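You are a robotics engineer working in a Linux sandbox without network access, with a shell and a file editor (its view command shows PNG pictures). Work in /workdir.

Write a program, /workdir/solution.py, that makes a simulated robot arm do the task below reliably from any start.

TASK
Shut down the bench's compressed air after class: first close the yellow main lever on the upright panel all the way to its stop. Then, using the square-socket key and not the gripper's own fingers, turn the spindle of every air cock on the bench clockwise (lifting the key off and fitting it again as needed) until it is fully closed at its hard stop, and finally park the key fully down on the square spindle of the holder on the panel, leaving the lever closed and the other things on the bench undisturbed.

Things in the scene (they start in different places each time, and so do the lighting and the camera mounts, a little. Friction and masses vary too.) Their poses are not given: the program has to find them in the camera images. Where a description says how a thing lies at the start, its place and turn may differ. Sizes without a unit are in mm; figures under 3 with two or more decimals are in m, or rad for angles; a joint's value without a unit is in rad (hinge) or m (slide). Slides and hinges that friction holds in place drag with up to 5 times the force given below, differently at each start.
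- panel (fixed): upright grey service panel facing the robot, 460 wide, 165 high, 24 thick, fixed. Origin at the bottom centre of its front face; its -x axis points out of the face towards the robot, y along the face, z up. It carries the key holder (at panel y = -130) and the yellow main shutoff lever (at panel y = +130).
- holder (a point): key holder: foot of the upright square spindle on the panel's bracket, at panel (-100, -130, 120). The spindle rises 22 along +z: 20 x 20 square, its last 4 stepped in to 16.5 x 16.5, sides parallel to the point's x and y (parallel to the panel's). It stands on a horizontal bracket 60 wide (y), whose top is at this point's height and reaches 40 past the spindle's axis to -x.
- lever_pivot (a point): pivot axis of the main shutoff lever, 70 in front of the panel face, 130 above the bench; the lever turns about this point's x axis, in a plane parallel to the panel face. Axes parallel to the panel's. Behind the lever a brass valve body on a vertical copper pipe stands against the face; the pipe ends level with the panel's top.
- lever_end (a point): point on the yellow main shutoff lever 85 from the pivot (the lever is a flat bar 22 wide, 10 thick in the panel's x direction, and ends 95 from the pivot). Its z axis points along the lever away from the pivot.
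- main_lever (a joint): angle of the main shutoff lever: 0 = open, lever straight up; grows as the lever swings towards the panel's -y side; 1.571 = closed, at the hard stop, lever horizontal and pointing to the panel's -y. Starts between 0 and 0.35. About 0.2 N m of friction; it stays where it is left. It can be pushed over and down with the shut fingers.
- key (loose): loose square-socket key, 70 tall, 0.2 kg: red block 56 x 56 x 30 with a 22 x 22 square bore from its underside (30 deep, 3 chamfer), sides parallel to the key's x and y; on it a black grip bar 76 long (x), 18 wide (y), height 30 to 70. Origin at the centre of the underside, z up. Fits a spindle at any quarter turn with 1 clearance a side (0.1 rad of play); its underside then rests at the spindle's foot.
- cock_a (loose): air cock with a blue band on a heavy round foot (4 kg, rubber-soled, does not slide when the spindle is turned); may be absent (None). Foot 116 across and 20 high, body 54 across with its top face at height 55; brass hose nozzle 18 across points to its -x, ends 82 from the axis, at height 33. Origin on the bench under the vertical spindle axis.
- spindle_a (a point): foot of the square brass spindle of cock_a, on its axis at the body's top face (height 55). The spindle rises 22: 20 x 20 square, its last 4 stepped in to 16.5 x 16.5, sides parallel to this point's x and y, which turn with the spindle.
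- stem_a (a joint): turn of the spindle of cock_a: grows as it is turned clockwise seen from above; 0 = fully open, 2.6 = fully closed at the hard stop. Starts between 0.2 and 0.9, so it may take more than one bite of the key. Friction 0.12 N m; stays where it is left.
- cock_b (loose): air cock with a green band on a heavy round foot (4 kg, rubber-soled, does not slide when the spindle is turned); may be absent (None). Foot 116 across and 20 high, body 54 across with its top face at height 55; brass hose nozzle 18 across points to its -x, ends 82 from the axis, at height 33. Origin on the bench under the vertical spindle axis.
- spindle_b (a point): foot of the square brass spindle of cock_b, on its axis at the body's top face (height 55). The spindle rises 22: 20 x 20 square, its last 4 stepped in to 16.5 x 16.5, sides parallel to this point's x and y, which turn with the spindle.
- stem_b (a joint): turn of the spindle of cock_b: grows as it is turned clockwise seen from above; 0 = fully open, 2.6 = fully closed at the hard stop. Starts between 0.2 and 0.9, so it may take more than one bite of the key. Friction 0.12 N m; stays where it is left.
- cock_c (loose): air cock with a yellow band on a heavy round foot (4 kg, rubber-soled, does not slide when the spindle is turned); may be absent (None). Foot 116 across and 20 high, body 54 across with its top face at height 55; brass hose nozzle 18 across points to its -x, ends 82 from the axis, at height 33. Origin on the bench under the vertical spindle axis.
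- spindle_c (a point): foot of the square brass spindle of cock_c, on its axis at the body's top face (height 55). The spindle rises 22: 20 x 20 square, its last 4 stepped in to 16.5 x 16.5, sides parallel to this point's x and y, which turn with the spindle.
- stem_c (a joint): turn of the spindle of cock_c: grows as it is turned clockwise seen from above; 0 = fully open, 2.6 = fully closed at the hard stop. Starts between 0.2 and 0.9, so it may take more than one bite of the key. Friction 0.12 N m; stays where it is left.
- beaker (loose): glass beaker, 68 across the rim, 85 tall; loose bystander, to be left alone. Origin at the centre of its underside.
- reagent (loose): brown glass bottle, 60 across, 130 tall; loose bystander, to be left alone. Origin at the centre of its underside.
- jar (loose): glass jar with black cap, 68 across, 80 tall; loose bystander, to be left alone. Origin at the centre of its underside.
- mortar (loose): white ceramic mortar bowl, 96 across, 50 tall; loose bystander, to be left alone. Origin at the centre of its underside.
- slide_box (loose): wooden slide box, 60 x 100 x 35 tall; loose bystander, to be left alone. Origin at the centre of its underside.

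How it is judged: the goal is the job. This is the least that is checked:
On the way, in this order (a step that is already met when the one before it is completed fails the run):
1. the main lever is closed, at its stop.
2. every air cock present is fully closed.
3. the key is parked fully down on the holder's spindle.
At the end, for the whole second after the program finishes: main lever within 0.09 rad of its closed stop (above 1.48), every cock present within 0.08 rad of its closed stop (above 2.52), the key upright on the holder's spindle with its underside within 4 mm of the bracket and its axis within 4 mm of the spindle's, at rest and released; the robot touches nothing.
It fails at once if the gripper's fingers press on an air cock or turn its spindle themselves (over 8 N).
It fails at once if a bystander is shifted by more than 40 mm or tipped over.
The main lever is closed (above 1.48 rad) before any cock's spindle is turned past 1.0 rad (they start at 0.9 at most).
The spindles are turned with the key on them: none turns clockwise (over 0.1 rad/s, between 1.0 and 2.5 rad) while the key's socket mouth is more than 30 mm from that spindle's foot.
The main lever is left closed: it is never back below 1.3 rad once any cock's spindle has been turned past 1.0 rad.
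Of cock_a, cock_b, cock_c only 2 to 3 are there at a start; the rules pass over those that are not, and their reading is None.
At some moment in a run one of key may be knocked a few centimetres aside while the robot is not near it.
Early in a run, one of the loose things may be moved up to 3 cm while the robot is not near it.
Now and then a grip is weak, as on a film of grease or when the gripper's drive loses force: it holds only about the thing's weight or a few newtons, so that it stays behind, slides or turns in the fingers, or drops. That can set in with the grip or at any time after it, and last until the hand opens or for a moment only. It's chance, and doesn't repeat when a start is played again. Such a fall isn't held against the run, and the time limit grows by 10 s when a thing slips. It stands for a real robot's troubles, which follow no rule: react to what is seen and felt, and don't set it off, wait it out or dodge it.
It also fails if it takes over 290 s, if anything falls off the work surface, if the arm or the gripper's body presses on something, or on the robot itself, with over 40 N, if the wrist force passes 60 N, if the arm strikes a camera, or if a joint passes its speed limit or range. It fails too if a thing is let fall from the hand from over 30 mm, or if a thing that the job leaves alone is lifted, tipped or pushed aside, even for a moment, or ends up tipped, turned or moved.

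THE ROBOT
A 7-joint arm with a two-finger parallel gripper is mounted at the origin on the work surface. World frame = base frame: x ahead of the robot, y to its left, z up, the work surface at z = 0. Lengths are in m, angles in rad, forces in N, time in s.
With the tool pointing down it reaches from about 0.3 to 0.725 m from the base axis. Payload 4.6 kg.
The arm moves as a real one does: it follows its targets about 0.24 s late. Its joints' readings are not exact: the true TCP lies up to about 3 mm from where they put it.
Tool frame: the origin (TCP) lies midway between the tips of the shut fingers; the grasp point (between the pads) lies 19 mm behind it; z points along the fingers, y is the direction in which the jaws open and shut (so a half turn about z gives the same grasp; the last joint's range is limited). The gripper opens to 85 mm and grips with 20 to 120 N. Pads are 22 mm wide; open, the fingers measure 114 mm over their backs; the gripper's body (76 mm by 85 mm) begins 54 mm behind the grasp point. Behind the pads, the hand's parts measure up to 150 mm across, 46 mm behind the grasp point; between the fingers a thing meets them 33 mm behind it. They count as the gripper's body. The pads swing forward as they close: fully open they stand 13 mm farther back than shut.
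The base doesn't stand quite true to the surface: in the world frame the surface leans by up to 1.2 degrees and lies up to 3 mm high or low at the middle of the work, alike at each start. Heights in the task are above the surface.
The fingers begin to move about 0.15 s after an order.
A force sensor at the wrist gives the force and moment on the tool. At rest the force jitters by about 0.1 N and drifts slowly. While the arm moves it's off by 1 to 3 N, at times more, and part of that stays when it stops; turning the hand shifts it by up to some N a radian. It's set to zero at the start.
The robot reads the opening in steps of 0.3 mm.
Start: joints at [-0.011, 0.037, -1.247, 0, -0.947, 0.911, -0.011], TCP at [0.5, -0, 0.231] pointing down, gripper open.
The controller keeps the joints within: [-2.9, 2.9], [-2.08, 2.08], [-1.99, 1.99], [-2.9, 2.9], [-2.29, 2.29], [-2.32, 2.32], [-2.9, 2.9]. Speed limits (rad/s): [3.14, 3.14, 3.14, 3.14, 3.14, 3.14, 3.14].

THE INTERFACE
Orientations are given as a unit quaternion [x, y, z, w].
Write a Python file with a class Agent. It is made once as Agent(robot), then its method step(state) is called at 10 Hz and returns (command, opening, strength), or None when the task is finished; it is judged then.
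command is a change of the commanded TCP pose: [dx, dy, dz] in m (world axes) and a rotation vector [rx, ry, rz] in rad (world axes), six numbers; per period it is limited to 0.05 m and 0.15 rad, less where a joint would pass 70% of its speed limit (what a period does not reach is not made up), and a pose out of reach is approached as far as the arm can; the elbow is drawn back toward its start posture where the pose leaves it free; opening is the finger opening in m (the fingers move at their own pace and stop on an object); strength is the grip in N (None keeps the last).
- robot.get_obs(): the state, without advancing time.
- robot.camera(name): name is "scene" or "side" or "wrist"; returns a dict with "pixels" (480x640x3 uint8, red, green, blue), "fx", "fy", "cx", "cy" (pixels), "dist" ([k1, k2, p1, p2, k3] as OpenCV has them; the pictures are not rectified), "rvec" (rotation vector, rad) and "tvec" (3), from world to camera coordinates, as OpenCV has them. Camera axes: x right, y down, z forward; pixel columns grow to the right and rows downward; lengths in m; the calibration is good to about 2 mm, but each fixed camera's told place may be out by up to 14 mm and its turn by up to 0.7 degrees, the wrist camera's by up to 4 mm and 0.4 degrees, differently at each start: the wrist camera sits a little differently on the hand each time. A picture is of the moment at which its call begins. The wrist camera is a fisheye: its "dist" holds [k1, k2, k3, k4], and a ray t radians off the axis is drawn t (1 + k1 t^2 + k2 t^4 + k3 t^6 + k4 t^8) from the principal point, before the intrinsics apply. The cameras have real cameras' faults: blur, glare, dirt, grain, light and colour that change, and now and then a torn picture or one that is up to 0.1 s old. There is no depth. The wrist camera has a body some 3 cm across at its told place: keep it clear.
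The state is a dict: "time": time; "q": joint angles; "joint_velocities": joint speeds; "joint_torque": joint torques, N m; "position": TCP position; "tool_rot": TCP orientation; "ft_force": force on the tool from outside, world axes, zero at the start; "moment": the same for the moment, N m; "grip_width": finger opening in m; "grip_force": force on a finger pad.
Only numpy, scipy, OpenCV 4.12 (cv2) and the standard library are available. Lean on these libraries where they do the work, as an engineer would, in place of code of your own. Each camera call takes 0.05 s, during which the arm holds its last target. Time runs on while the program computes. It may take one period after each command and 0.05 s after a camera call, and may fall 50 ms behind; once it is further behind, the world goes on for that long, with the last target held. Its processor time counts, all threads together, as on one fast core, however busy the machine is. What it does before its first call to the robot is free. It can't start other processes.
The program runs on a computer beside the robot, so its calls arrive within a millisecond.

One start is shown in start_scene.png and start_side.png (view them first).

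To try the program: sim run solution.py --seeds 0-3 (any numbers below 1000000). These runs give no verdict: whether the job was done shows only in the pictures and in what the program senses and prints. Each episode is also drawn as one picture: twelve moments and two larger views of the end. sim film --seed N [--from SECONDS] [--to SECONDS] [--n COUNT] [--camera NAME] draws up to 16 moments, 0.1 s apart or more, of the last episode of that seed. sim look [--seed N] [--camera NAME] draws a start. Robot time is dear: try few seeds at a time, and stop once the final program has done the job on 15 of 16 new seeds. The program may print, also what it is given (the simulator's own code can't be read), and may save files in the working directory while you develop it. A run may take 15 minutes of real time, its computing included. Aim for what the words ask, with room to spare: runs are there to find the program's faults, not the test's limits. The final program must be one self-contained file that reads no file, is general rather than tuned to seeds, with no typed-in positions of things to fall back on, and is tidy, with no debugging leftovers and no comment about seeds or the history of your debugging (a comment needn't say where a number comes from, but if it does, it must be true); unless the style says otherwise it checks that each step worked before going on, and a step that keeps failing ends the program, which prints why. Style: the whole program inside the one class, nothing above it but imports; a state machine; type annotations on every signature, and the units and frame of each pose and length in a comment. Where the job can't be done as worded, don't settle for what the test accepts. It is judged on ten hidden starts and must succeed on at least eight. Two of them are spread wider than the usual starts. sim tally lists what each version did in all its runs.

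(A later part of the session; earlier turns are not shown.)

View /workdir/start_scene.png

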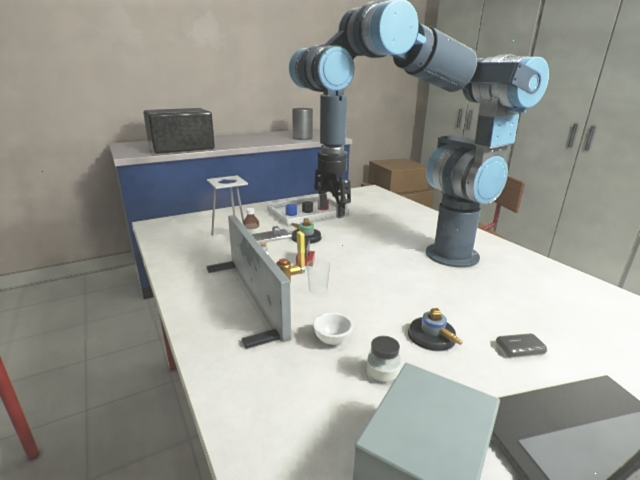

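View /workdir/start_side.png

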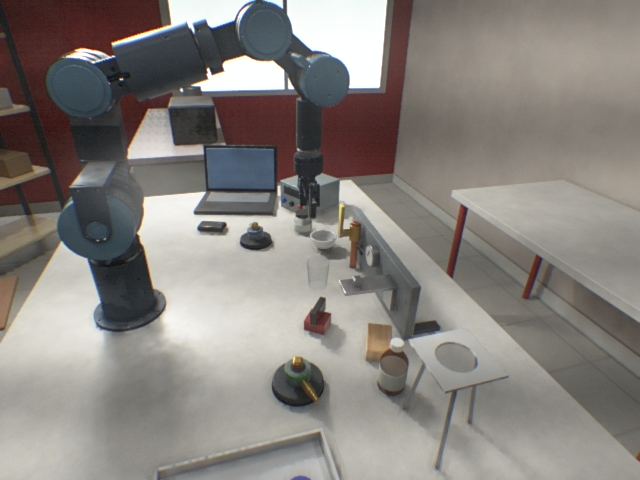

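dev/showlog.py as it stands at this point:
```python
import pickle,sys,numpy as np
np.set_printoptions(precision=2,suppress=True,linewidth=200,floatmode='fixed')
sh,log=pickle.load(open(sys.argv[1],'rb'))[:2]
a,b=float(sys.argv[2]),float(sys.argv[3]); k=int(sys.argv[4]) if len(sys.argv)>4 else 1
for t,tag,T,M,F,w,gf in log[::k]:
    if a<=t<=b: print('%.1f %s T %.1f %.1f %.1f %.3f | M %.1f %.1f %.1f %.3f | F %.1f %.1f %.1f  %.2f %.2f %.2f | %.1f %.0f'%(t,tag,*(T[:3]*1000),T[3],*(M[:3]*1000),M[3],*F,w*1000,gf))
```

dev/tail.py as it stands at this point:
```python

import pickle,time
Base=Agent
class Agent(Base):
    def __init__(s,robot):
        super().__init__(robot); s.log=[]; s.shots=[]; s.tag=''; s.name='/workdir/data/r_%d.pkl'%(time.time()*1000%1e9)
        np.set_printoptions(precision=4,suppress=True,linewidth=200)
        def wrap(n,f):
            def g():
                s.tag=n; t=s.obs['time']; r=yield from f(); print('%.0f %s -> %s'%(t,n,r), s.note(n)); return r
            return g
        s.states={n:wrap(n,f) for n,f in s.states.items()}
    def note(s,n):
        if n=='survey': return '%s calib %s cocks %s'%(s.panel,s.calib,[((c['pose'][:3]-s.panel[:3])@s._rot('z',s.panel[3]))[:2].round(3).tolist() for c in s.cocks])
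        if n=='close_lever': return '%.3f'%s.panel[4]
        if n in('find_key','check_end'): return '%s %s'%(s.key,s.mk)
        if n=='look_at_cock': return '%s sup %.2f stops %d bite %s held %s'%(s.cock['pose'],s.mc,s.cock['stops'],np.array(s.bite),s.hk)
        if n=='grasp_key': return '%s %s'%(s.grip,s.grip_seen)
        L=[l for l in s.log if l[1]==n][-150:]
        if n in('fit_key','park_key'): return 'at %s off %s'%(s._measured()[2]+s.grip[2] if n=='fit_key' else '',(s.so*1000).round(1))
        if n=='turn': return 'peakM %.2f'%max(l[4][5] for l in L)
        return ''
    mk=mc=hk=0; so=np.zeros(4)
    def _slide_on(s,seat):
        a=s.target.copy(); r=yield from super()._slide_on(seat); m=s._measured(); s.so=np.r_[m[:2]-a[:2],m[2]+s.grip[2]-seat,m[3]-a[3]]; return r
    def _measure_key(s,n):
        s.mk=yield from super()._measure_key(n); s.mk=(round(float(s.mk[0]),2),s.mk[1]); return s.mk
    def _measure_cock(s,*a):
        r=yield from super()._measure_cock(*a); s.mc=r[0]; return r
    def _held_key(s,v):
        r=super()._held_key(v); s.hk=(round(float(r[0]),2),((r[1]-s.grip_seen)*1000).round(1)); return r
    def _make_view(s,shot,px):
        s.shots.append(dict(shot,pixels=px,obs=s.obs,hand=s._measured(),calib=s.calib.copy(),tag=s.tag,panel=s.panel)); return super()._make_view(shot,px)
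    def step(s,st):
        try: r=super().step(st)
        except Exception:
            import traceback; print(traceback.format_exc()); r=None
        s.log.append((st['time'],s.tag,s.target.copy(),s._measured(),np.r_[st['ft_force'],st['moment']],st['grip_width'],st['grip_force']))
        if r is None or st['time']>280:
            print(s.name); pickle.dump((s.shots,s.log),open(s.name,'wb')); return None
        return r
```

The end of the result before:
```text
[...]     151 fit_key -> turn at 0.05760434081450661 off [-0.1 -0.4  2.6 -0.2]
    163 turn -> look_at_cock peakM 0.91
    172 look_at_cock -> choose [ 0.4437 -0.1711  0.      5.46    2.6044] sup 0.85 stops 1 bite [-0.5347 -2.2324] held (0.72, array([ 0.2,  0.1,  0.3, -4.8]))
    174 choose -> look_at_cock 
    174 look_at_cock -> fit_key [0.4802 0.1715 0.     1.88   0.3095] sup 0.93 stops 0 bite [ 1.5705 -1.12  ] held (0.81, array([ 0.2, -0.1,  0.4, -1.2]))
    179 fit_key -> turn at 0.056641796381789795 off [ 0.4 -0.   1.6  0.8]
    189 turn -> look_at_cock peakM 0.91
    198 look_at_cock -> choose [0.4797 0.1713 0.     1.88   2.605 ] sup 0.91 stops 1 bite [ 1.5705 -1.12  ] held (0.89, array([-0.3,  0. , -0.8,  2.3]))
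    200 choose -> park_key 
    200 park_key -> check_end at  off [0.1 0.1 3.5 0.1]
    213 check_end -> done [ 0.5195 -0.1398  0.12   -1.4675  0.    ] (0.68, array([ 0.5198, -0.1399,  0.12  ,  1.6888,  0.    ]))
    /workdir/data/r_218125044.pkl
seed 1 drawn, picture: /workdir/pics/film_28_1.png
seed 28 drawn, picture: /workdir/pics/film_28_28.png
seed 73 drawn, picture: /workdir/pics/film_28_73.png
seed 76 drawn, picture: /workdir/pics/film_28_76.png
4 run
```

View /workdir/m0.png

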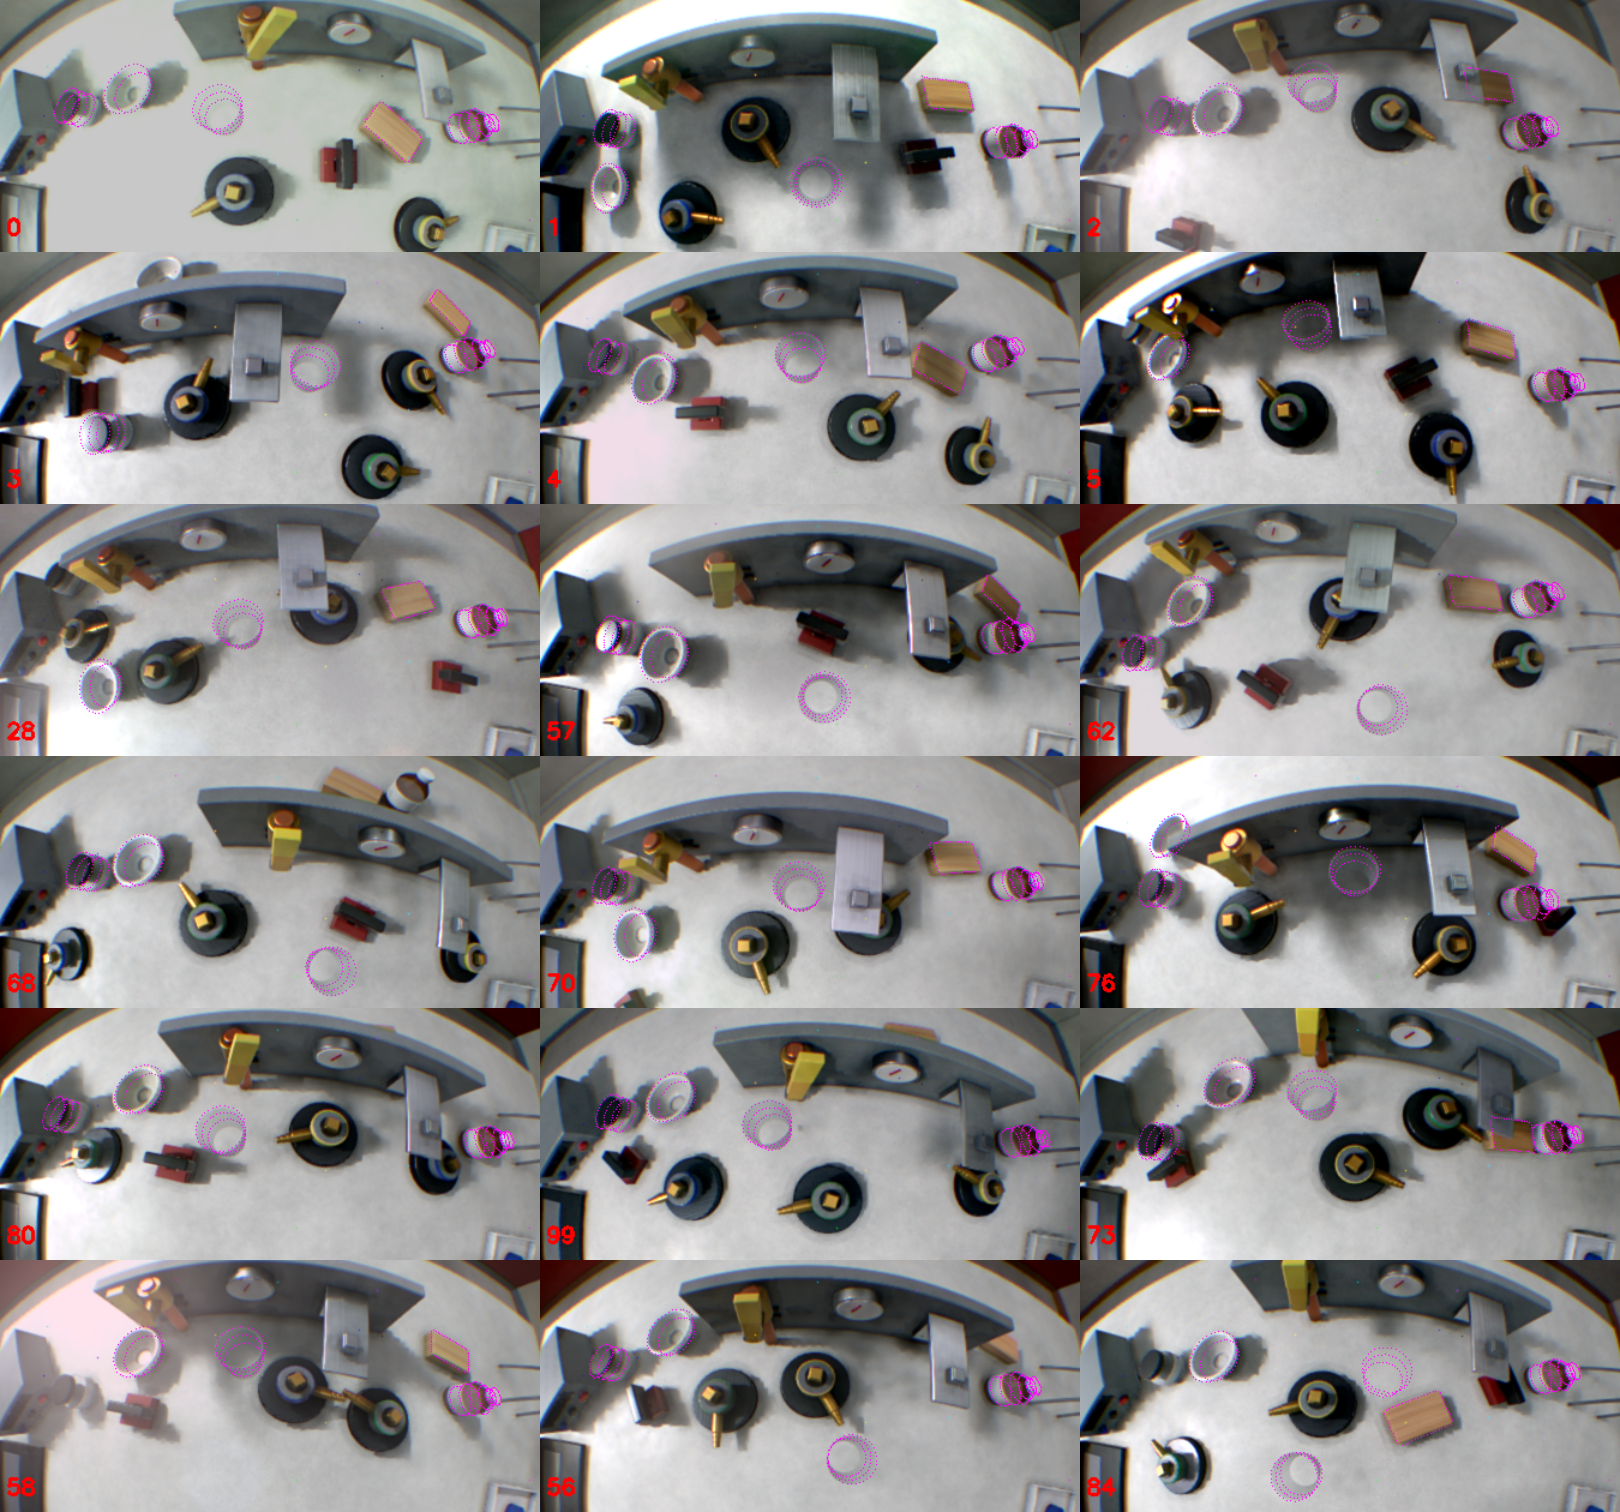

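```bash
cd /workdir; sed -i "s|%(time.time()\*1000%1e9)|%(time.time()*1e6%1e12)|" dev/tail.py; python3 dev/showlog.py data/r_218125165.pkl 62 75 3;  python3 dev/showlog.py data/r_218125165.pkl 145 159 3; python3 dev/showlog.py data/r_218125045.pkl 84 97 4;  python3 dev/showlog.py data/r_218125044.pkl 79 90 3; python3 dev/showlog.py data/r_218125044.pkl 252 262 4
```

```bash
cd /workdir; cat > dev/shots.py <<'E'
import pickle,numpy as np,cv2,sys
ims=[]
for spec in sys.argv[1:]:
    f,a,b=spec.split(':'); sh,_=pickle.load(open(f,'rb'))[:2]
    for s in sh:
        if float(a)<=s['obs']['time']<=float(b):
            p=s['pixels'][100:310,200:440,::-1].astype(float); p=np.clip(p*200/np.percentile(p,85),0,255).astype(np.uint8)
            im=cv2.resize(p,None,fx=2,fy=2,interpolation=cv2.INTER_CUBIC); cv2.putText(im,'%s %.0f %s'%(f[-7:-4],s['obs']['time'],s['tag']),(3,15),0,.55,(0,0,255),2); ims.append(im)
ims+=[ims[0]*0]*(-len(ims)%4)
cv2.imwrite('m0.png',np.vstack([np.hstack(ims[i:i+4]) for i in range(0,len(ims),4)]))
E
python3 dev/shots.py data/r_218125165.pkl:48:86 data/r_218125165.pkl:140:170 data/r_218125045.pkl:72:106 data/r_218125044.pkl:48:75
```

View /workdir/m0.png

```text
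62.0 fit_key T 538.8 80.3 132.2 -0.149 | M 538.8 80.4 134.0 -0.149 | F -0.3 -0.3 -2.3  -0.00 -0.01 -0.01 | 15.6 98
62.3 fit_key T 538.8 80.3 130.4 -0.149 | M 539.0 80.4 132.8 -0.149 | F -0.1 -0.1 -2.3  -0.00 -0.01 -0.01 | 15.6 98
62.6 fit_key T 538.8 80.3 128.6 -0.149 | M 538.8 80.4 130.7 -0.149 | F 0.0 -0.1 -2.6  -0.02 -0.01 -0.00 | 15.6 98
62.9 fit_key T 538.8 80.3 126.8 -0.149 | M 538.8 80.4 128.8 -0.149 | F 0.3 -0.1 -2.5  0.00 -0.01 -0.01 | 15.6 98
63.2 fit_key T 538.8 80.3 125.0 -0.149 | M 538.8 80.4 127.0 -0.149 | F 0.3 0.0 -2.6  0.00 -0.02 0.01 | 15.6 98
63.5 fit_key T 538.8 80.3 125.0 -0.149 | M 539.0 80.4 125.5 -0.149 | F -0.5 -0.6 4.2  -0.12 0.24 0.01 | 15.6 99
63.8 fit_key T 538.8 80.3 124.7 -0.149 | M 539.3 80.3 125.2 -0.149 | F -0.3 -2.1 10.4  -0.49 0.25 0.01 | 15.6 99
64.1 fit_key T 538.8 80.3 124.8 -0.149 | M 539.3 80.3 125.2 -0.149 | F -0.2 -1.9 10.4  -0.44 0.27 0.03 | 15.6 99
64.4 fit_key T 538.9 80.4 125.2 -0.001 | M 539.3 80.3 125.2 -0.130 | F -0.9 -1.8 11.1  -0.52 0.26 -0.08 | 15.6 100
64.7 fit_key T 538.9 80.8 125.7 -0.036 | M 539.4 80.2 125.2 -0.023 | F -2.9 0.8 11.8  0.02 0.87 -0.01 | 15.6 100
65.0 fit_key T 538.4 81.4 126.0 -0.210 | M 539.3 80.2 125.4 -0.041 | F -2.3 0.0 7.4  -0.09 0.62 0.01 | 15.6 99
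65.3 fit_key T 537.4 81.5 126.2 -0.309 | M 539.3 80.7 125.5 -0.191 | F 0.3 0.4 4.3  -0.07 0.05 0.04 | 15.6 99
65.6 fit_key T 536.5 80.7 125.9 -0.210 | M 538.0 80.9 125.7 -0.289 | F -0.1 -0.2 -1.4  -0.01 -0.01 0.06 | 15.6 98
65.9 fit_key T 536.5 79.2 125.6 -0.036 | M 536.7 80.9 125.7 -0.214 | F 0.2 -0.5 -2.6  -0.00 -0.02 -0.04 | 15.6 98
66.2 fit_key T 537.7 78.0 125.2 -0.001 | M 536.6 80.0 125.6 -0.058 | F -0.3 0.2 -1.7  -0.01 -0.01 0.03 | 15.6 98
66.5 fit_key T 539.7 78.1 125.0 -0.149 | M 537.2 78.4 125.0 -0.013 | F -0.6 0.2 1.4  0.12 0.20 -0.04 | 15.6 98
66.8 fit_key T 541.2 79.8 125.2 -0.297 | M 539.6 78.2 125.3 -0.136 | F -2.3 -0.2 7.0  -0.05 0.50 -0.03 | 15.6 99
67.1 fit_key T 540.4 82.3 125.4 -0.262 | M 540.0 79.0 125.2 -0.274 | F -6.9 -0.3 8.7  -0.02 1.70 -0.02 | 15.6 99
67.4 fit_key T 539.9 80.4 124.9 -0.286 | M 540.1 81.2 125.4 -0.261 | F -3.5 -1.6 6.5  -0.37 0.87 0.06 | 15.6 99
67.7 fit_key T 539.7 80.4 124.9 -0.286 | M 540.0 80.9 125.4 -0.278 | F -3.7 -0.0 6.8  -0.10 0.97 -0.01 | 15.6 99
68.0 fit_key T 539.4 80.5 125.1 -0.225 | M 539.9 80.8 125.4 -0.285 | F -3.8 0.5 7.2  0.05 0.99 -0.06 | 15.6 99
68.3 fit_key T 539.4 80.7 125.2 -0.126 | M 539.9 80.8 125.5 -0.231 | F -2.5 0.7 5.3  0.11 0.67 -0.05 | 15.6 99
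68.6 fit_key T 539.3 81.2 125.3 -0.225 | M 539.9 80.8 125.5 -0.146 | F -1.4 0.2 5.7  0.01 0.40 -0.05 | 15.6 99
68.9 fit_key T 538.7 81.7 125.4 -0.399 | M 539.9 80.8 125.5 -0.221 | F -1.7 -0.3 5.0  -0.08 0.48 -0.06 | 15.6 99
69.2 fit_key T 537.6 81.4 125.4 -0.434 | M 539.0 81.0 125.5 -0.377 | F -2.3 -3.2 3.8  -0.82 0.52 0.08 | 15.6 99
69.5 fit_key T 536.8 80.1 125.4 -0.286 | M 538.0 81.0 125.5 -0.422 | F -1.5 -2.3 3.0  -0.65 0.24 -0.04 | 15.6 98
69.8 fit_key T 537.1 78.6 125.3 -0.138 | M 537.2 80.9 125.5 -0.298 | F -0.4 0.5 0.9  -0.02 0.00 0.03 | 15.6 98
70.1 fit_key T 538.8 77.7 125.0 -0.173 | M 537.0 79.5 125.2 -0.160 | F 0.2 -0.1 -2.1  0.00 -0.02 0.01 | 15.6 98
70.4 fit_key T 540.7 78.5 124.6 -0.347 | M 538.1 78.1 124.6 -0.177 | F -2.5 2.7 -2.2  0.59 0.51 0.05 | 15.6 98
70.7 fit_key T 537.8 78.6 122.8 -0.220 | M 538.3 78.4 124.0 -0.274 | F -5.5 5.0 -3.1  1.23 1.35 0.01 | 15.6 98
71.0 fit_key T 537.5 78.9 121.0 -0.220 | M 537.9 78.5 122.8 -0.227 | F -3.1 2.3 -2.0  0.58 0.80 0.00 | 15.6 98
71.3 fit_key T 537.4 78.9 119.2 -0.220 | M 537.6 78.8 121.2 -0.221 | F -2.2 0.4 -2.3  0.18 0.47 -0.01 | 15.6 98
71.6 fit_key T 537.4 78.9 117.4 -0.220 | M 537.4 78.9 119.5 -0.220 | F -0.2 0.3 -2.5  0.09 0.11 -0.05 | 15.6 98
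71.9 fit_key T 537.4 78.9 115.6 -0.220 | M 537.5 78.9 117.9 -0.220 | F -0.8 0.1 -1.7  0.04 0.25 -0.00 | 15.6 98
72.2 fit_key T 537.4 78.9 113.8 -0.220 | M 537.5 78.9 115.9 -0.220 | F -1.2 0.0 -1.9  0.03 0.22 0.07 | 15.6 98
72.5 fit_key T 537.4 78.9 112.2 -0.220 | M 537.5 78.9 114.0 -0.220 | F -1.0 0.1 -1.9  0.04 0.19 0.04 | 15.6 98
72.8 fit_key T 537.4 78.9 111.2 -0.220 | M 537.5 78.9 112.4 -0.220 | F -0.8 0.0 -1.7  0.01 0.15 -0.05 | 15.6 98
73.1 fit_key T 537.4 78.9 110.1 -0.220 | M 537.5 78.9 111.3 -0.220 | F -0.8 -0.1 -1.7  0.02 0.13 0.01 | 15.6 98
73.4 fit_key T 537.4 78.9 109.1 -0.220 | M 537.5 78.9 110.3 -0.220 | F -0.8 0.0 -2.2  0.02 0.13 0.04 | 15.6 98
73.7 fit_key T 537.4 78.9 108.0 -0.220 | M 537.5 78.9 109.2 -0.220 | F -0.6 -0.1 -2.5  0.03 0.11 -0.06 | 15.6 98
74.0 fit_key T 537.4 78.9 107.0 -0.220 | M 537.5 78.9 108.2 -0.220 | F -0.2 0.1 -2.1  0.02 0.10 0.00 | 15.6 98
74.3 fit_key T 537.3 79.0 107.4 -0.220 | M 537.6 79.0 107.9 -0.220 | F -3.6 0.7 8.8  -0.08 0.70 0.02 | 15.6 99
74.6 fit_key T 537.1 79.0 107.3 -0.220 | M 537.5 79.1 107.8 -0.220 | F -4.1 0.4 12.2  -0.15 0.77 -0.01 | 15.6 100
74.9 turn T 537.0 79.0 109.3 -0.220 | M 537.5 79.1 107.9 -0.220 | F -2.1 0.2 3.9  -0.12 0.36 0.08 | 15.6 99
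145.1 park_key T 537.9 -67.9 201.0 0.007 | M 538.0 -67.9 201.1 0.002 | F -0.0 0.2 -2.0  -0.01 -0.01 0.00 | 15.6 99
145.4 park_key T 537.9 -67.9 199.2 0.007 | M 538.0 -67.9 200.9 0.002 | F 0.1 0.2 -1.9  0.01 -0.03 0.01 | 15.6 99
145.7 park_key T 537.9 -67.9 197.4 0.007 | M 537.9 -67.8 199.3 0.002 | F 0.2 -0.0 -2.0  -0.01 -0.01 0.01 | 15.6 99
146.0 park_key T 537.9 -67.9 195.6 0.007 | M 537.8 -67.8 197.6 0.002 | F 0.6 -0.0 -1.8  0.01 -0.03 0.00 | 15.6 99
146.3 park_key T 537.9 -67.9 193.8 0.007 | M 537.9 -67.8 195.8 0.002 | F 0.3 0.2 -2.0  -0.00 -0.03 0.01 | 15.6 99
146.6 park_key T 537.9 -67.9 192.0 0.007 | M 537.9 -67.8 194.0 0.002 | F -0.1 0.3 -2.0  -0.00 -0.03 0.02 | 15.6 99
146.9 park_key T 537.9 -67.9 190.2 0.007 | M 537.9 -67.9 192.2 0.002 | F 0.4 0.5 -1.7  -0.01 -0.02 0.01 | 15.6 99
147.2 park_key T 537.9 -67.9 191.1 0.007 | M 538.2 -67.9 191.6 0.002 | F -1.2 1.0 8.9  0.10 0.50 -0.03 | 15.6 100
147.5 park_key T 537.9 -67.9 191.1 0.007 | M 538.2 -67.9 191.6 0.002 | F -1.3 1.0 8.8  0.11 0.51 -0.02 | 15.6 100
147.8 park_key T 538.0 -67.9 191.4 0.120 | M 538.2 -67.9 191.6 0.002 | F -1.2 0.9 8.8  0.11 0.49 0.00 | 15.6 100
148.1 park_key T 537.9 -67.5 191.6 0.155 | M 538.2 -67.9 191.6 0.096 | F -4.4 1.3 6.4  0.28 1.29 -0.07 | 15.6 100
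148.4 park_key T 537.3 -66.9 191.7 0.007 | M 538.0 -67.9 191.6 0.136 | F -4.4 -0.7 5.4  -0.29 1.32 -0.04 | 15.6 100
148.7 park_key T 536.4 -66.6 191.5 -0.141 | M 537.9 -67.8 191.8 0.013 | F 0.2 -0.1 -0.8  -0.06 0.03 0.02 | 15.6 99
149.0 park_key T 535.4 -67.1 191.2 -0.106 | M 537.2 -67.5 191.8 -0.124 | F -0.2 -0.3 -0.0  -0.09 0.01 -0.00 | 15.6 99
149.3 park_key T 534.9 -68.4 191.1 0.068 | M 535.9 -67.2 191.5 -0.107 | F 0.7 0.7 2.7  0.03 -0.09 0.01 | 15.6 99
149.6 park_key T 535.8 -69.9 190.8 0.167 | M 535.0 -67.7 190.9 0.044 | F 0.3 0.1 -1.6  0.00 -0.03 0.00 | 15.6 99
149.9 park_key T 535.4 -68.6 190.0 0.142 | M 535.3 -68.8 190.4 0.142 | F 1.2 4.4 -1.4  1.00 -0.12 -0.03 | 15.6 99
150.2 park_key T 535.3 -68.2 188.2 0.142 | M 535.6 -68.9 189.9 0.134 | F -0.5 4.5 -0.9  1.08 0.13 -0.06 | 15.6 99
150.5 park_key T 535.3 -68.1 186.4 0.142 | M 535.5 -68.4 188.4 0.136 | F -0.4 1.2 0.2  0.15 0.17 -0.09 | 15.6 99
150.8 park_key T 535.3 -68.1 184.6 0.142 | M 535.5 -68.3 186.6 0.136 | F 0.3 -0.0 1.2  -0.12 -0.04 -0.13 | 15.6 99
151.1 park_key T 535.3 -68.1 184.3 0.142 | M 535.4 -68.2 184.8 0.137 | F 1.7 -0.7 2.3  -0.32 -0.34 -0.15 | 15.6 99
151.4 park_key T 535.4 -68.2 183.6 0.142 | M 535.4 -68.2 184.1 0.137 | F 2.0 -1.2 3.0  -0.38 -0.35 -0.21 | 15.6 99
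151.7 park_key T 535.5 -68.2 183.3 0.142 | M 535.4 -68.2 183.8 0.137 | F 1.3 -0.8 3.0  -0.33 -0.23 -0.21 | 15.6 99
152.0 park_key T 535.5 -68.3 182.9 0.142 | M 535.5 -68.2 183.4 0.137 | F 0.8 -0.6 3.0  -0.25 -0.10 -0.22 | 15.6 99
152.3 park_key T 535.5 -68.3 182.5 0.142 | M 535.5 -68.2 183.0 0.137 | F 0.7 -0.5 3.3  -0.27 -0.11 -0.24 | 15.6 99
152.6 park_key T 535.5 -68.3 182.0 0.142 | M 535.5 -68.2 182.5 0.137 | F 0.6 -0.5 3.0  -0.24 -0.06 -0.25 | 15.6 99
152.9 park_key T 535.5 -68.3 181.6 0.142 | M 535.5 -68.2 182.1 0.137 | F 0.5 -0.5 4.3  -0.24 -0.03 -0.24 | 15.6 100
153.2 park_key T 535.5 -68.3 181.2 0.142 | M 535.5 -68.2 181.7 0.137 | F 0.4 -0.5 4.4  -0.23 -0.03 -0.27 | 15.6 100
153.5 park_key T 535.5 -68.3 180.7 0.142 | M 535.5 -68.2 181.2 0.137 | F 0.3 -0.5 4.2  -0.25 -0.04 -0.26 | 15.6 100
153.8 park_key T 535.5 -68.3 180.3 0.142 | M 535.5 -68.2 180.8 0.137 | F 0.4 -0.4 4.3  -0.26 -0.03 -0.30 | 15.6 100
154.1 park_key T 535.5 -68.3 179.8 0.142 | M 535.5 -68.2 180.3 0.137 | F 0.3 -0.4 5.3  -0.25 -0.01 -0.27 | 15.6 100
154.4 park_key T 535.5 -68.3 179.4 0.142 | M 535.5 -68.2 179.9 0.137 | F 0.2 -0.5 5.3  -0.29 -0.01 -0.29 | 15.6 100
154.7 park_key T 535.5 -68.3 179.0 0.142 | M 535.5 -68.2 179.5 0.137 | F 0.3 -0.5 5.8  -0.29 -0.04 -0.31 | 15.6 100
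155.0 park_key T 535.5 -68.3 178.6 0.142 | M 535.5 -68.2 179.1 0.137 | F 0.6 -0.6 5.5  -0.27 -0.03 -0.31 | 15.6 100
155.3 park_key T 535.5 -68.3 178.1 0.142 | M 535.5 -68.2 178.6 0.137 | F 0.5 -0.8 6.4  -0.29 -0.03 -0.33 | 15.6 100
155.6 park_key T 535.5 -68.3 177.7 0.142 | M 535.6 -68.2 178.2 0.137 | F 0.6 -0.7 5.2  -0.28 -0.03 -0.32 | 15.6 100
155.9 park_key T 535.5 -68.3 177.4 0.142 | M 535.6 -68.2 177.9 0.137 | F 0.1 -0.4 5.9  -0.28 -0.00 -0.36 | 15.6 100
156.2 park_key T 535.5 -68.3 177.0 0.142 | M 535.6 -68.2 177.5 0.137 | F 0.1 -0.5 7.2  -0.27 0.01 -0.36 | 15.6 100
156.5 park_key T 535.5 -68.3 176.6 0.142 | M 535.6 -68.2 177.1 0.137 | F 0.1 -0.7 5.7  -0.26 0.01 -0.34 | 15.6 100
156.8 park_key T 535.5 -68.3 176.3 0.142 | M 535.6 -68.2 176.8 0.137 | F 0.2 -0.5 5.8  -0.26 0.01 -0.38 | 15.6 100
157.1 park_key T 535.5 -68.3 175.9 0.142 | M 535.6 -68.2 176.4 0.137 | F 0.1 -0.5 7.4  -0.28 0.02 -0.36 | 15.6 100
157.4 park_key T 535.5 -68.3 175.6 0.142 | M 535.6 -68.2 176.1 0.137 | F 0.2 -0.5 6.0  -0.25 0.04 -0.37 | 15.6 100
157.7 park_key T 535.5 -68.3 175.3 0.142 | M 535.6 -68.2 175.8 0.137 | F 0.2 -0.5 7.6  -0.28 0.03 -0.37 | 15.6 100
158.0 park_key T 535.5 -68.3 175.0 0.142 | M 535.6 -68.2 175.5 0.137 | F 0.0 -0.5 7.4  -0.28 0.04 -0.39 | 15.6 100
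158.3 park_key T 535.5 -68.3 174.7 0.142 | M 535.6 -68.2 175.2 0.137 | F 0.2 -0.4 7.0  -0.27 0.04 -0.37 | 15.6 100
158.6 park_key T 535.5 -68.3 174.4 0.142 | M 535.6 -68.2 174.9 0.137 | F 0.1 -0.7 7.9  -0.26 0.06 -0.40 | 15.6 100
158.9 park_key T 535.5 -68.3 174.1 0.142 | M 535.6 -68.2 174.6 0.137 | F 0.2 -0.6 6.1  -0.26 0.05 -0.43 | 15.6 100
84.1 make_room T 622.3 -108.3 139.2 -2.683 | M 622.2 -108.3 158.4 -2.686 | F 0.2 2.7 -1.4  -0.04 0.01 -0.02 | 15.6 99
84.5 make_room T 622.3 -108.3 119.6 -2.683 | M 622.3 -108.4 135.7 -2.686 | F 0.0 1.9 -1.8  -0.06 -0.00 -0.03 | 15.6 99
84.9 make_room T 622.3 -108.3 105.6 -2.683 | M 622.3 -108.3 116.9 -2.686 | F 0.2 2.2 -1.9  -0.07 -0.00 -0.02 | 15.6 99
85.3 make_room T 622.3 -108.3 99.3 -2.683 | M 622.3 -108.3 104.3 -2.686 | F 0.0 2.6 -1.5  -0.08 0.01 -0.03 | 15.6 99
85.7 make_room T 622.3 -108.3 99.0 -2.683 | M 622.4 -108.3 99.4 -2.686 | F 0.1 2.4 -1.8  -0.06 0.00 -0.04 | 15.6 99
86.1 make_room T 622.3 -108.3 99.0 -2.683 | M 622.4 -108.3 98.9 -2.686 | F 0.0 2.1 -1.6  -0.06 0.02 -0.03 | 15.6 99
86.5 make_room T 616.8 -111.0 99.0 -2.683 | M 621.1 -108.9 98.7 -2.686 | F 0.3 2.5 -1.7  -0.05 0.00 -0.04 | 15.6 99
86.9 make_room T 611.4 -113.7 99.0 -2.683 | M 615.9 -111.5 99.0 -2.686 | F 0.6 2.1 -2.1  -0.06 0.02 -0.03 | 15.6 99
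87.3 make_room T 605.9 -116.3 99.0 -2.683 | M 613.1 -112.8 99.8 -2.684 | F 13.5 11.2 -3.1  2.18 -3.26 0.32 | 15.6 99
87.7 make_room T 600.5 -119.0 99.0 -2.683 | M 610.1 -114.5 101.0 -2.682 | F 21.7 18.3 0.5  3.63 -5.28 0.59 | 15.6 99
88.1 make_room T 595.0 -121.7 99.0 -2.683 | M 604.8 -117.4 101.3 -2.682 | F 21.0 16.4 4.6  3.17 -5.06 0.58 | 15.6 99
88.5 make_room T 589.6 -124.4 99.0 -2.683 | M 599.4 -120.2 101.4 -2.682 | F 20.6 14.0 6.1  2.56 -4.91 0.57 | 15.6 99
88.9 make_room T 584.1 -127.1 99.0 -2.683 | M 593.8 -123.0 101.4 -2.683 | F 20.4 13.2 6.0  2.43 -4.88 0.54 | 15.3 99
89.3 make_room T 578.7 -129.8 99.0 -2.683 | M 588.3 -125.8 101.4 -2.683 | F 15.8 10.0 7.1  1.41 -3.88 0.38 | 15.3 98
89.7 make_room T 573.2 -132.5 99.0 -2.683 | M 583.0 -128.7 101.3 -2.682 | F 20.5 14.0 4.2  2.59 -5.02 0.57 | 15.3 98
90.1 make_room T 567.7 -135.2 99.0 -2.683 | M 577.8 -131.4 101.4 -2.682 | F 21.5 14.7 6.4  2.84 -5.27 0.61 | 15.3 98
90.5 make_room T 562.3 -137.9 99.0 -2.683 | M 571.9 -134.3 101.4 -2.683 | F 14.8 7.7 6.3  1.01 -3.80 0.30 | 15.3 98
90.9 make_room T 556.8 -140.6 99.0 -2.683 | M 566.0 -137.1 101.3 -2.683 | F 14.6 7.6 6.4  1.21 -3.62 0.32 | 15.3 98
91.3 make_room T 551.4 -143.3 99.0 -2.683 | M 561.5 -139.5 101.2 -2.682 | F 23.9 15.0 1.5  2.81 -5.51 0.55 | 15.3 97
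91.7 make_room T 545.9 -146.0 99.0 -2.683 | M 556.4 -141.7 101.2 -2.682 | F 24.1 17.0 2.3  3.24 -5.64 0.65 | 15.3 98
92.1 make_room T 540.5 -148.6 99.0 -2.683 | M 550.9 -144.3 101.2 -2.681 | F 24.1 17.4 2.4  3.35 -5.64 0.65 | 15.3 98
92.5 make_room T 535.0 -151.3 99.0 -2.683 | M 545.5 -147.0 101.2 -2.681 | F 23.7 17.5 3.1  3.38 -5.67 0.68 | 15.3 98
92.9 make_room T 529.6 -154.0 99.0 -2.683 | M 540.1 -149.7 101.2 -2.681 | F 24.0 18.1 2.9  3.41 -5.71 0.71 | 15.3 98
93.3 make_room T 524.1 -156.7 99.0 -2.683 | M 534.6 -152.4 101.2 -2.681 | F 24.2 17.3 2.8  3.37 -5.71 0.71 | 15.3 98
93.7 make_room T 522.7 -157.4 99.0 -2.683 | M 529.6 -155.0 101.2 -2.681 | F 24.0 17.2 2.7  3.31 -5.71 0.70 | 15.3 98
94.1 make_room T 526.3 -155.6 99.0 -2.683 | M 528.8 -155.4 101.2 -2.681 | F 24.1 17.5 2.8  3.36 -5.75 0.69 | 15.3 98
94.5 make_room T 529.9 -153.9 99.0 -2.683 | M 530.8 -154.1 100.9 -2.684 | F 10.0 9.2 12.9  1.39 -2.91 0.31 | 15.3 99
94.9 make_room T 529.9 -153.9 99.0 -2.683 | M 532.2 -153.4 100.5 -2.685 | F 7.7 7.3 11.1  0.93 -2.33 0.22 | 15.3 98
95.3 make_room T 530.7 -146.0 99.0 -2.683 | M 532.3 -153.2 100.5 -2.685 | F 7.8 5.5 10.0  0.59 -2.40 0.19 | 15.3 98
95.7 make_room T 531.1 -141.9 99.0 -2.683 | M 531.6 -144.6 99.4 -2.686 | F 2.4 4.0 1.1  0.18 -0.70 0.06 | 15.3 97
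96.1 make_room T 531.1 -141.9 99.0 -2.683 | M 531.1 -142.0 98.9 -2.686 | F 1.6 3.2 -0.4  0.09 -0.39 0.02 | 15.3 97
96.5 make_room T 531.1 -141.9 105.2 -2.683 | M 530.7 -141.8 99.1 -2.686 | F 1.8 3.5 -0.5  0.13 -0.37 0.03 | 15.3 97
96.9 make_room T 531.1 -141.9 122.7 -2.683 | M 530.8 -142.0 108.0 -2.686 | F 0.0 2.3 -2.3  -0.10 0.05 -0.02 | 15.3 97
79.1 set_down T 329.0 -27.0 74.6 0.996 | M 329.0 -26.9 76.6 0.996 | F 0.1 -0.2 -1.5  -0.05 0.05 -0.00 | 15.6 98
79.4 set_down T 329.0 -27.0 72.8 0.996 | M 329.0 -26.9 74.8 0.996 | F -0.0 0.0 -1.2  -0.03 0.00 0.01 | 15.6 98
79.7 set_down T 329.0 -27.0 71.0 0.996 | M 329.0 -26.9 73.0 0.996 | F -0.0 0.5 -1.5  -0.05 0.04 0.02 | 15.6 98
80.0 set_down T 329.0 -27.0 69.2 0.996 | M 329.0 -26.9 71.2 0.996 | F -0.1 0.5 -1.6  -0.07 0.02 0.02 | 15.6 98
80.3 set_down T 329.0 -27.0 67.4 0.996 | M 329.0 -26.9 69.4 0.996 | F -0.1 0.1 -1.8  -0.04 0.03 0.00 | 15.6 98
80.6 set_down T 329.0 -27.0 65.6 0.996 | M 329.0 -27.0 67.6 0.996 | F 0.3 0.1 -1.8  -0.05 0.04 0.01 | 15.6 98
80.9 set_down T 329.0 -27.0 63.8 0.996 | M 329.0 -26.9 65.8 0.996 | F 0.2 0.1 -1.9  -0.04 0.03 0.01 | 15.6 98
81.2 set_down T 329.0 -27.0 62.0 0.996 | M 329.0 -27.0 64.0 0.996 | F 0.2 0.1 -1.6  -0.05 0.03 -0.00 | 15.6 98
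81.5 set_down T 329.0 -27.0 60.2 0.996 | M 329.0 -26.9 62.2 0.996 | F 0.1 -0.1 -1.3  -0.04 0.04 0.00 | 15.6 98
81.8 set_down T 329.0 -27.0 58.4 0.996 | M 329.0 -27.0 60.4 0.996 | F 0.0 -0.3 -1.4  -0.04 0.01 -0.00 | 15.6 98
82.1 set_down T 329.0 -27.0 56.6 0.996 | M 329.0 -27.0 58.6 0.996 | F 0.2 -0.2 -1.4  -0.04 0.01 -0.01 | 15.6 98
82.4 set_down T 329.0 -27.0 54.8 0.996 | M 329.0 -26.9 56.8 0.996 | F 0.1 -0.0 -1.4  -0.04 0.02 -0.00 | 15.6 98
82.7 set_down T 329.0 -27.0 53.0 0.996 | M 329.0 -27.0 55.0 0.996 | F 0.2 0.1 -1.5  -0.06 0.02 -0.01 | 15.6 98
83.0 set_down T 329.0 -27.0 51.2 0.996 | M 329.0 -27.0 53.2 0.996 | F 0.6 0.5 -1.4  -0.05 0.02 0.01 | 15.6 98
83.3 set_down T 328.9 -27.0 51.1 0.996 | M 329.0 -27.0 51.6 0.996 | F -2.5 -1.9 14.0  -0.35 0.36 0.02 | 15.6 99
83.6 set_down T 328.5 -27.3 50.8 0.996 | M 328.9 -27.3 51.3 0.996 | F -4.4 -1.7 25.5  -0.06 0.64 0.04 | 15.6 101
83.9 set_down T 328.3 -27.3 50.7 0.996 | M 328.8 -27.5 51.2 0.996 | F -3.0 -0.3 24.2  0.24 0.30 0.05 | 15.6 101
84.2 set_down T 328.2 -27.3 50.7 0.996 | M 328.7 -27.6 51.0 0.996 | F -0.1 0.1 0.6  -0.01 -0.04 0.01 | 21.5 0
84.5 set_down T 328.2 -27.3 50.7 0.996 | M 328.3 -27.5 50.7 0.996 | F 0.2 0.4 0.4  -0.02 -0.00 0.00 | 45.0 0
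84.8 find_key T 328.2 -27.3 67.0 0.996 | M 328.3 -27.4 50.7 0.996 | F 0.1 0.4 0.3  -0.00 -0.01 0.01 | 45.0 0
85.1 find_key T 328.2 -27.3 132.4 0.996 | M 328.1 -27.4 67.3 0.996 | F 0.5 0.1 -0.2  -0.01 -0.01 0.01 | 40.1 0
85.4 find_key T 328.2 -27.3 185.8 0.996 | M 329.1 -27.7 125.9 0.995 | F -0.3 -0.5 0.3  -0.00 0.01 -0.01 | 40.1 0
85.7 find_key T 313.3 -34.8 190.0 0.996 | M 328.8 -27.6 177.8 0.996 | F 0.1 0.2 0.2  0.01 -0.01 0.01 | 40.1 0
86.0 find_key T 253.2 -64.7 190.0 0.996 | M 313.0 -35.2 189.7 0.997 | F 0.8 0.5 0.6  0.02 -0.07 0.02 | 40.1 0
86.3 find_key T 204.2 -89.1 190.0 0.996 | M 259.0 -62.5 191.0 0.997 | F 0.2 0.4 -0.4  -0.01 -0.01 0.00 | 40.1 0
86.6 find_key T 200.4 -91.0 190.0 0.996 | M 211.3 -85.3 190.8 0.997 | F -0.3 -0.4 -0.3  0.00 0.02 -0.01 | 40.1 0
86.9 find_key T 200.4 -91.0 190.0 0.996 | M 201.3 -90.4 190.1 0.996 | F -0.2 0.2 -0.4  -0.02 0.00 0.01 | 40.1 0
87.2 find_key T 205.7 -90.8 190.0 0.996 | M 200.5 -90.9 190.0 0.996 | F 0.1 0.3 -0.1  -0.03 -0.00 0.01 | 40.1 0
87.6 find_key T 260.3 -89.0 190.0 0.996 | M 207.9 -90.9 189.7 0.995 | F -1.3 -0.2 0.5  0.00 0.02 0.01 | 40.1 0
87.9 find_key T 280.3 -88.4 190.0 0.996 | M 253.4 -90.2 190.1 0.996 | F 0.6 -0.3 0.5  0.00 -0.06 0.02 | 40.1 0
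88.2 find_key T 280.3 -88.4 190.0 0.996 | M 277.5 -88.8 189.9 0.996 | F 0.2 0.0 -0.2  0.01 -0.03 0.01 | 40.1 0
88.5 find_key T 280.3 -88.4 190.0 0.996 | M 280.2 -88.7 190.2 0.996 | F 0.2 0.2 0.1  -0.01 -0.00 -0.01 | 40.1 0
89.1 grasp_key T 280.3 -88.4 219.9 0.996 | M 279.8 -88.2 191.1 0.996 | F -0.2 0.1 -0.4  0.01 -0.00 0.01 | 34.9 0
89.4 grasp_key T 283.8 -73.0 225.0 0.996 | M 280.6 -88.4 215.1 0.996 | F 0.6 0.4 0.3  -0.04 -0.00 -0.01 | 33.9 0
89.7 grasp_key T 297.7 -11.0 225.0 0.995 | M 284.1 -72.1 223.9 0.995 | F -0.6 0.1 -0.1  -0.05 0.02 0.01 | 33.9 0
252.0 make_room T 614.1 -114.1 225.0 -0.042 | M 613.9 -114.3 225.0 -0.047 | F -0.5 -0.2 -1.8  0.02 -0.02 -0.02 | 15.3 98
252.4 make_room T 614.1 -114.1 220.7 -0.042 | M 614.3 -114.1 225.0 -0.048 | F -0.3 0.0 -1.4  -0.01 -0.03 -0.02 | 15.3 98
252.8 make_room T 614.1 -114.1 208.6 -0.042 | M 614.0 -114.1 218.7 -0.048 | F -0.6 -0.3 -1.2  -0.01 -0.01 -0.02 | 15.3 98
253.2 make_room T 614.1 -114.1 190.1 -0.042 | M 614.1 -114.0 205.3 -0.048 | F -0.6 -0.2 -1.7  -0.01 -0.01 -0.02 | 15.3 98
253.6 make_room T 614.1 -114.1 167.8 -0.042 | M 614.2 -113.9 186.1 -0.048 | F -0.3 0.3 -1.5  0.02 -0.00 0.00 | 15.3 98
254.0 make_room T 614.1 -114.1 144.8 -0.042 | M 614.2 -114.0 163.8 -0.048 | F -0.3 -0.1 -1.5  0.00 -0.02 -0.01 | 15.3 98
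254.4 make_room T 614.1 -114.1 124.0 -0.042 | M 614.2 -114.1 141.1 -0.048 | F -0.4 -0.2 -1.1  -0.00 -0.02 -0.01 | 15.3 98
254.8 make_room T 614.1 -114.1 108.4 -0.042 | M 614.2 -114.1 121.1 -0.048 | F -0.1 -0.1 -2.2  0.01 -0.03 -0.02 | 15.3 98
255.2 make_room T 614.1 -114.1 100.1 -0.042 | M 614.1 -114.1 106.8 -0.048 | F 0.1 0.3 -1.6  -0.01 -0.02 -0.00 | 15.3 98
255.6 make_room T 614.1 -114.1 99.0 -0.042 | M 614.1 -114.1 99.9 -0.048 | F -0.5 -0.2 -1.8  0.02 -0.02 -0.01 | 15.3 98
256.0 make_room T 614.1 -114.1 99.0 -0.042 | M 614.4 -114.1 99.1 -0.048 | F -0.2 0.1 -1.5  -0.02 -0.00 -0.02 | 15.3 98
256.4 make_room T 609.5 -113.9 99.0 -0.042 | M 613.7 -114.1 98.6 -0.048 | F -0.4 -0.2 -1.5  -0.01 -0.03 -0.01 | 15.3 98
256.8 make_room T 603.3 -113.7 99.0 -0.042 | M 608.4 -113.9 99.0 -0.049 | F 1.7 0.2 -1.3  0.00 -0.47 -0.01 | 15.3 98
257.2 make_room T 597.1 -113.4 99.0 -0.042 | M 606.0 -113.9 100.2 -0.049 | F 18.2 0.1 -5.2  0.06 -4.48 -0.20 | 15.3 98
257.6 make_room T 591.0 -113.1 99.0 -0.042 | M 601.5 -113.8 100.9 -0.049 | F 23.5 -1.1 -4.3  -0.33 -5.84 -0.20 | 15.3 98
258.0 make_room T 584.8 -112.9 99.0 -0.042 | M 595.3 -113.6 100.9 -0.049 | F 23.7 -1.8 -5.0  -0.43 -5.72 -0.18 | 15.3 98
258.4 make_room T 578.6 -112.6 99.0 -0.042 | M 589.1 -113.3 100.8 -0.049 | F 22.7 -1.3 -5.7  -0.44 -5.69 -0.18 | 15.3 98
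258.8 make_room T 572.5 -112.4 99.0 -0.042 | M 582.9 -113.1 100.8 -0.049 | F 23.5 -1.6 -5.6  -0.42 -5.68 -0.19 | 15.3 98
259.2 make_room T 566.3 -112.1 99.0 -0.042 | M 576.8 -112.9 100.8 -0.049 | F 22.9 -1.8 -5.7  -0.41 -5.66 -0.20 | 15.3 98
259.6 make_room T 560.1 -111.9 99.0 -0.042 | M 570.6 -112.6 100.7 -0.049 | F 22.3 -1.5 -6.0  -0.44 -5.63 -0.19 | 15.3 98
260.0 make_room T 554.0 -111.6 99.0 -0.042 | M 564.4 -112.4 100.8 -0.049 | F 22.6 -1.7 -6.2  -0.43 -5.64 -0.19 | 15.3 98
260.4 make_room T 547.8 -111.3 99.0 -0.042 | M 558.3 -112.1 100.8 -0.049 | F 23.2 -1.6 -6.1  -0.42 -5.69 -0.19 | 15.3 98
260.8 make_room T 543.2 -111.2 99.0 -0.042 | M 552.2 -111.9 100.8 -0.049 | F 23.3 -1.7 -5.8  -0.42 -5.69 -0.18 | 15.3 98
261.2 make_room T 543.7 -111.2 99.0 -0.042 | M 548.8 -111.7 100.8 -0.049 | F 23.3 -1.5 -5.8  -0.42 -5.65 -0.19 | 15.3 98
261.6 make_room T 550.6 -111.5 99.0 -0.042 | M 549.3 -111.9 100.5 -0.049 | F 19.4 -0.2 -3.0  -0.02 -4.69 -0.19 | 15.3 98
```

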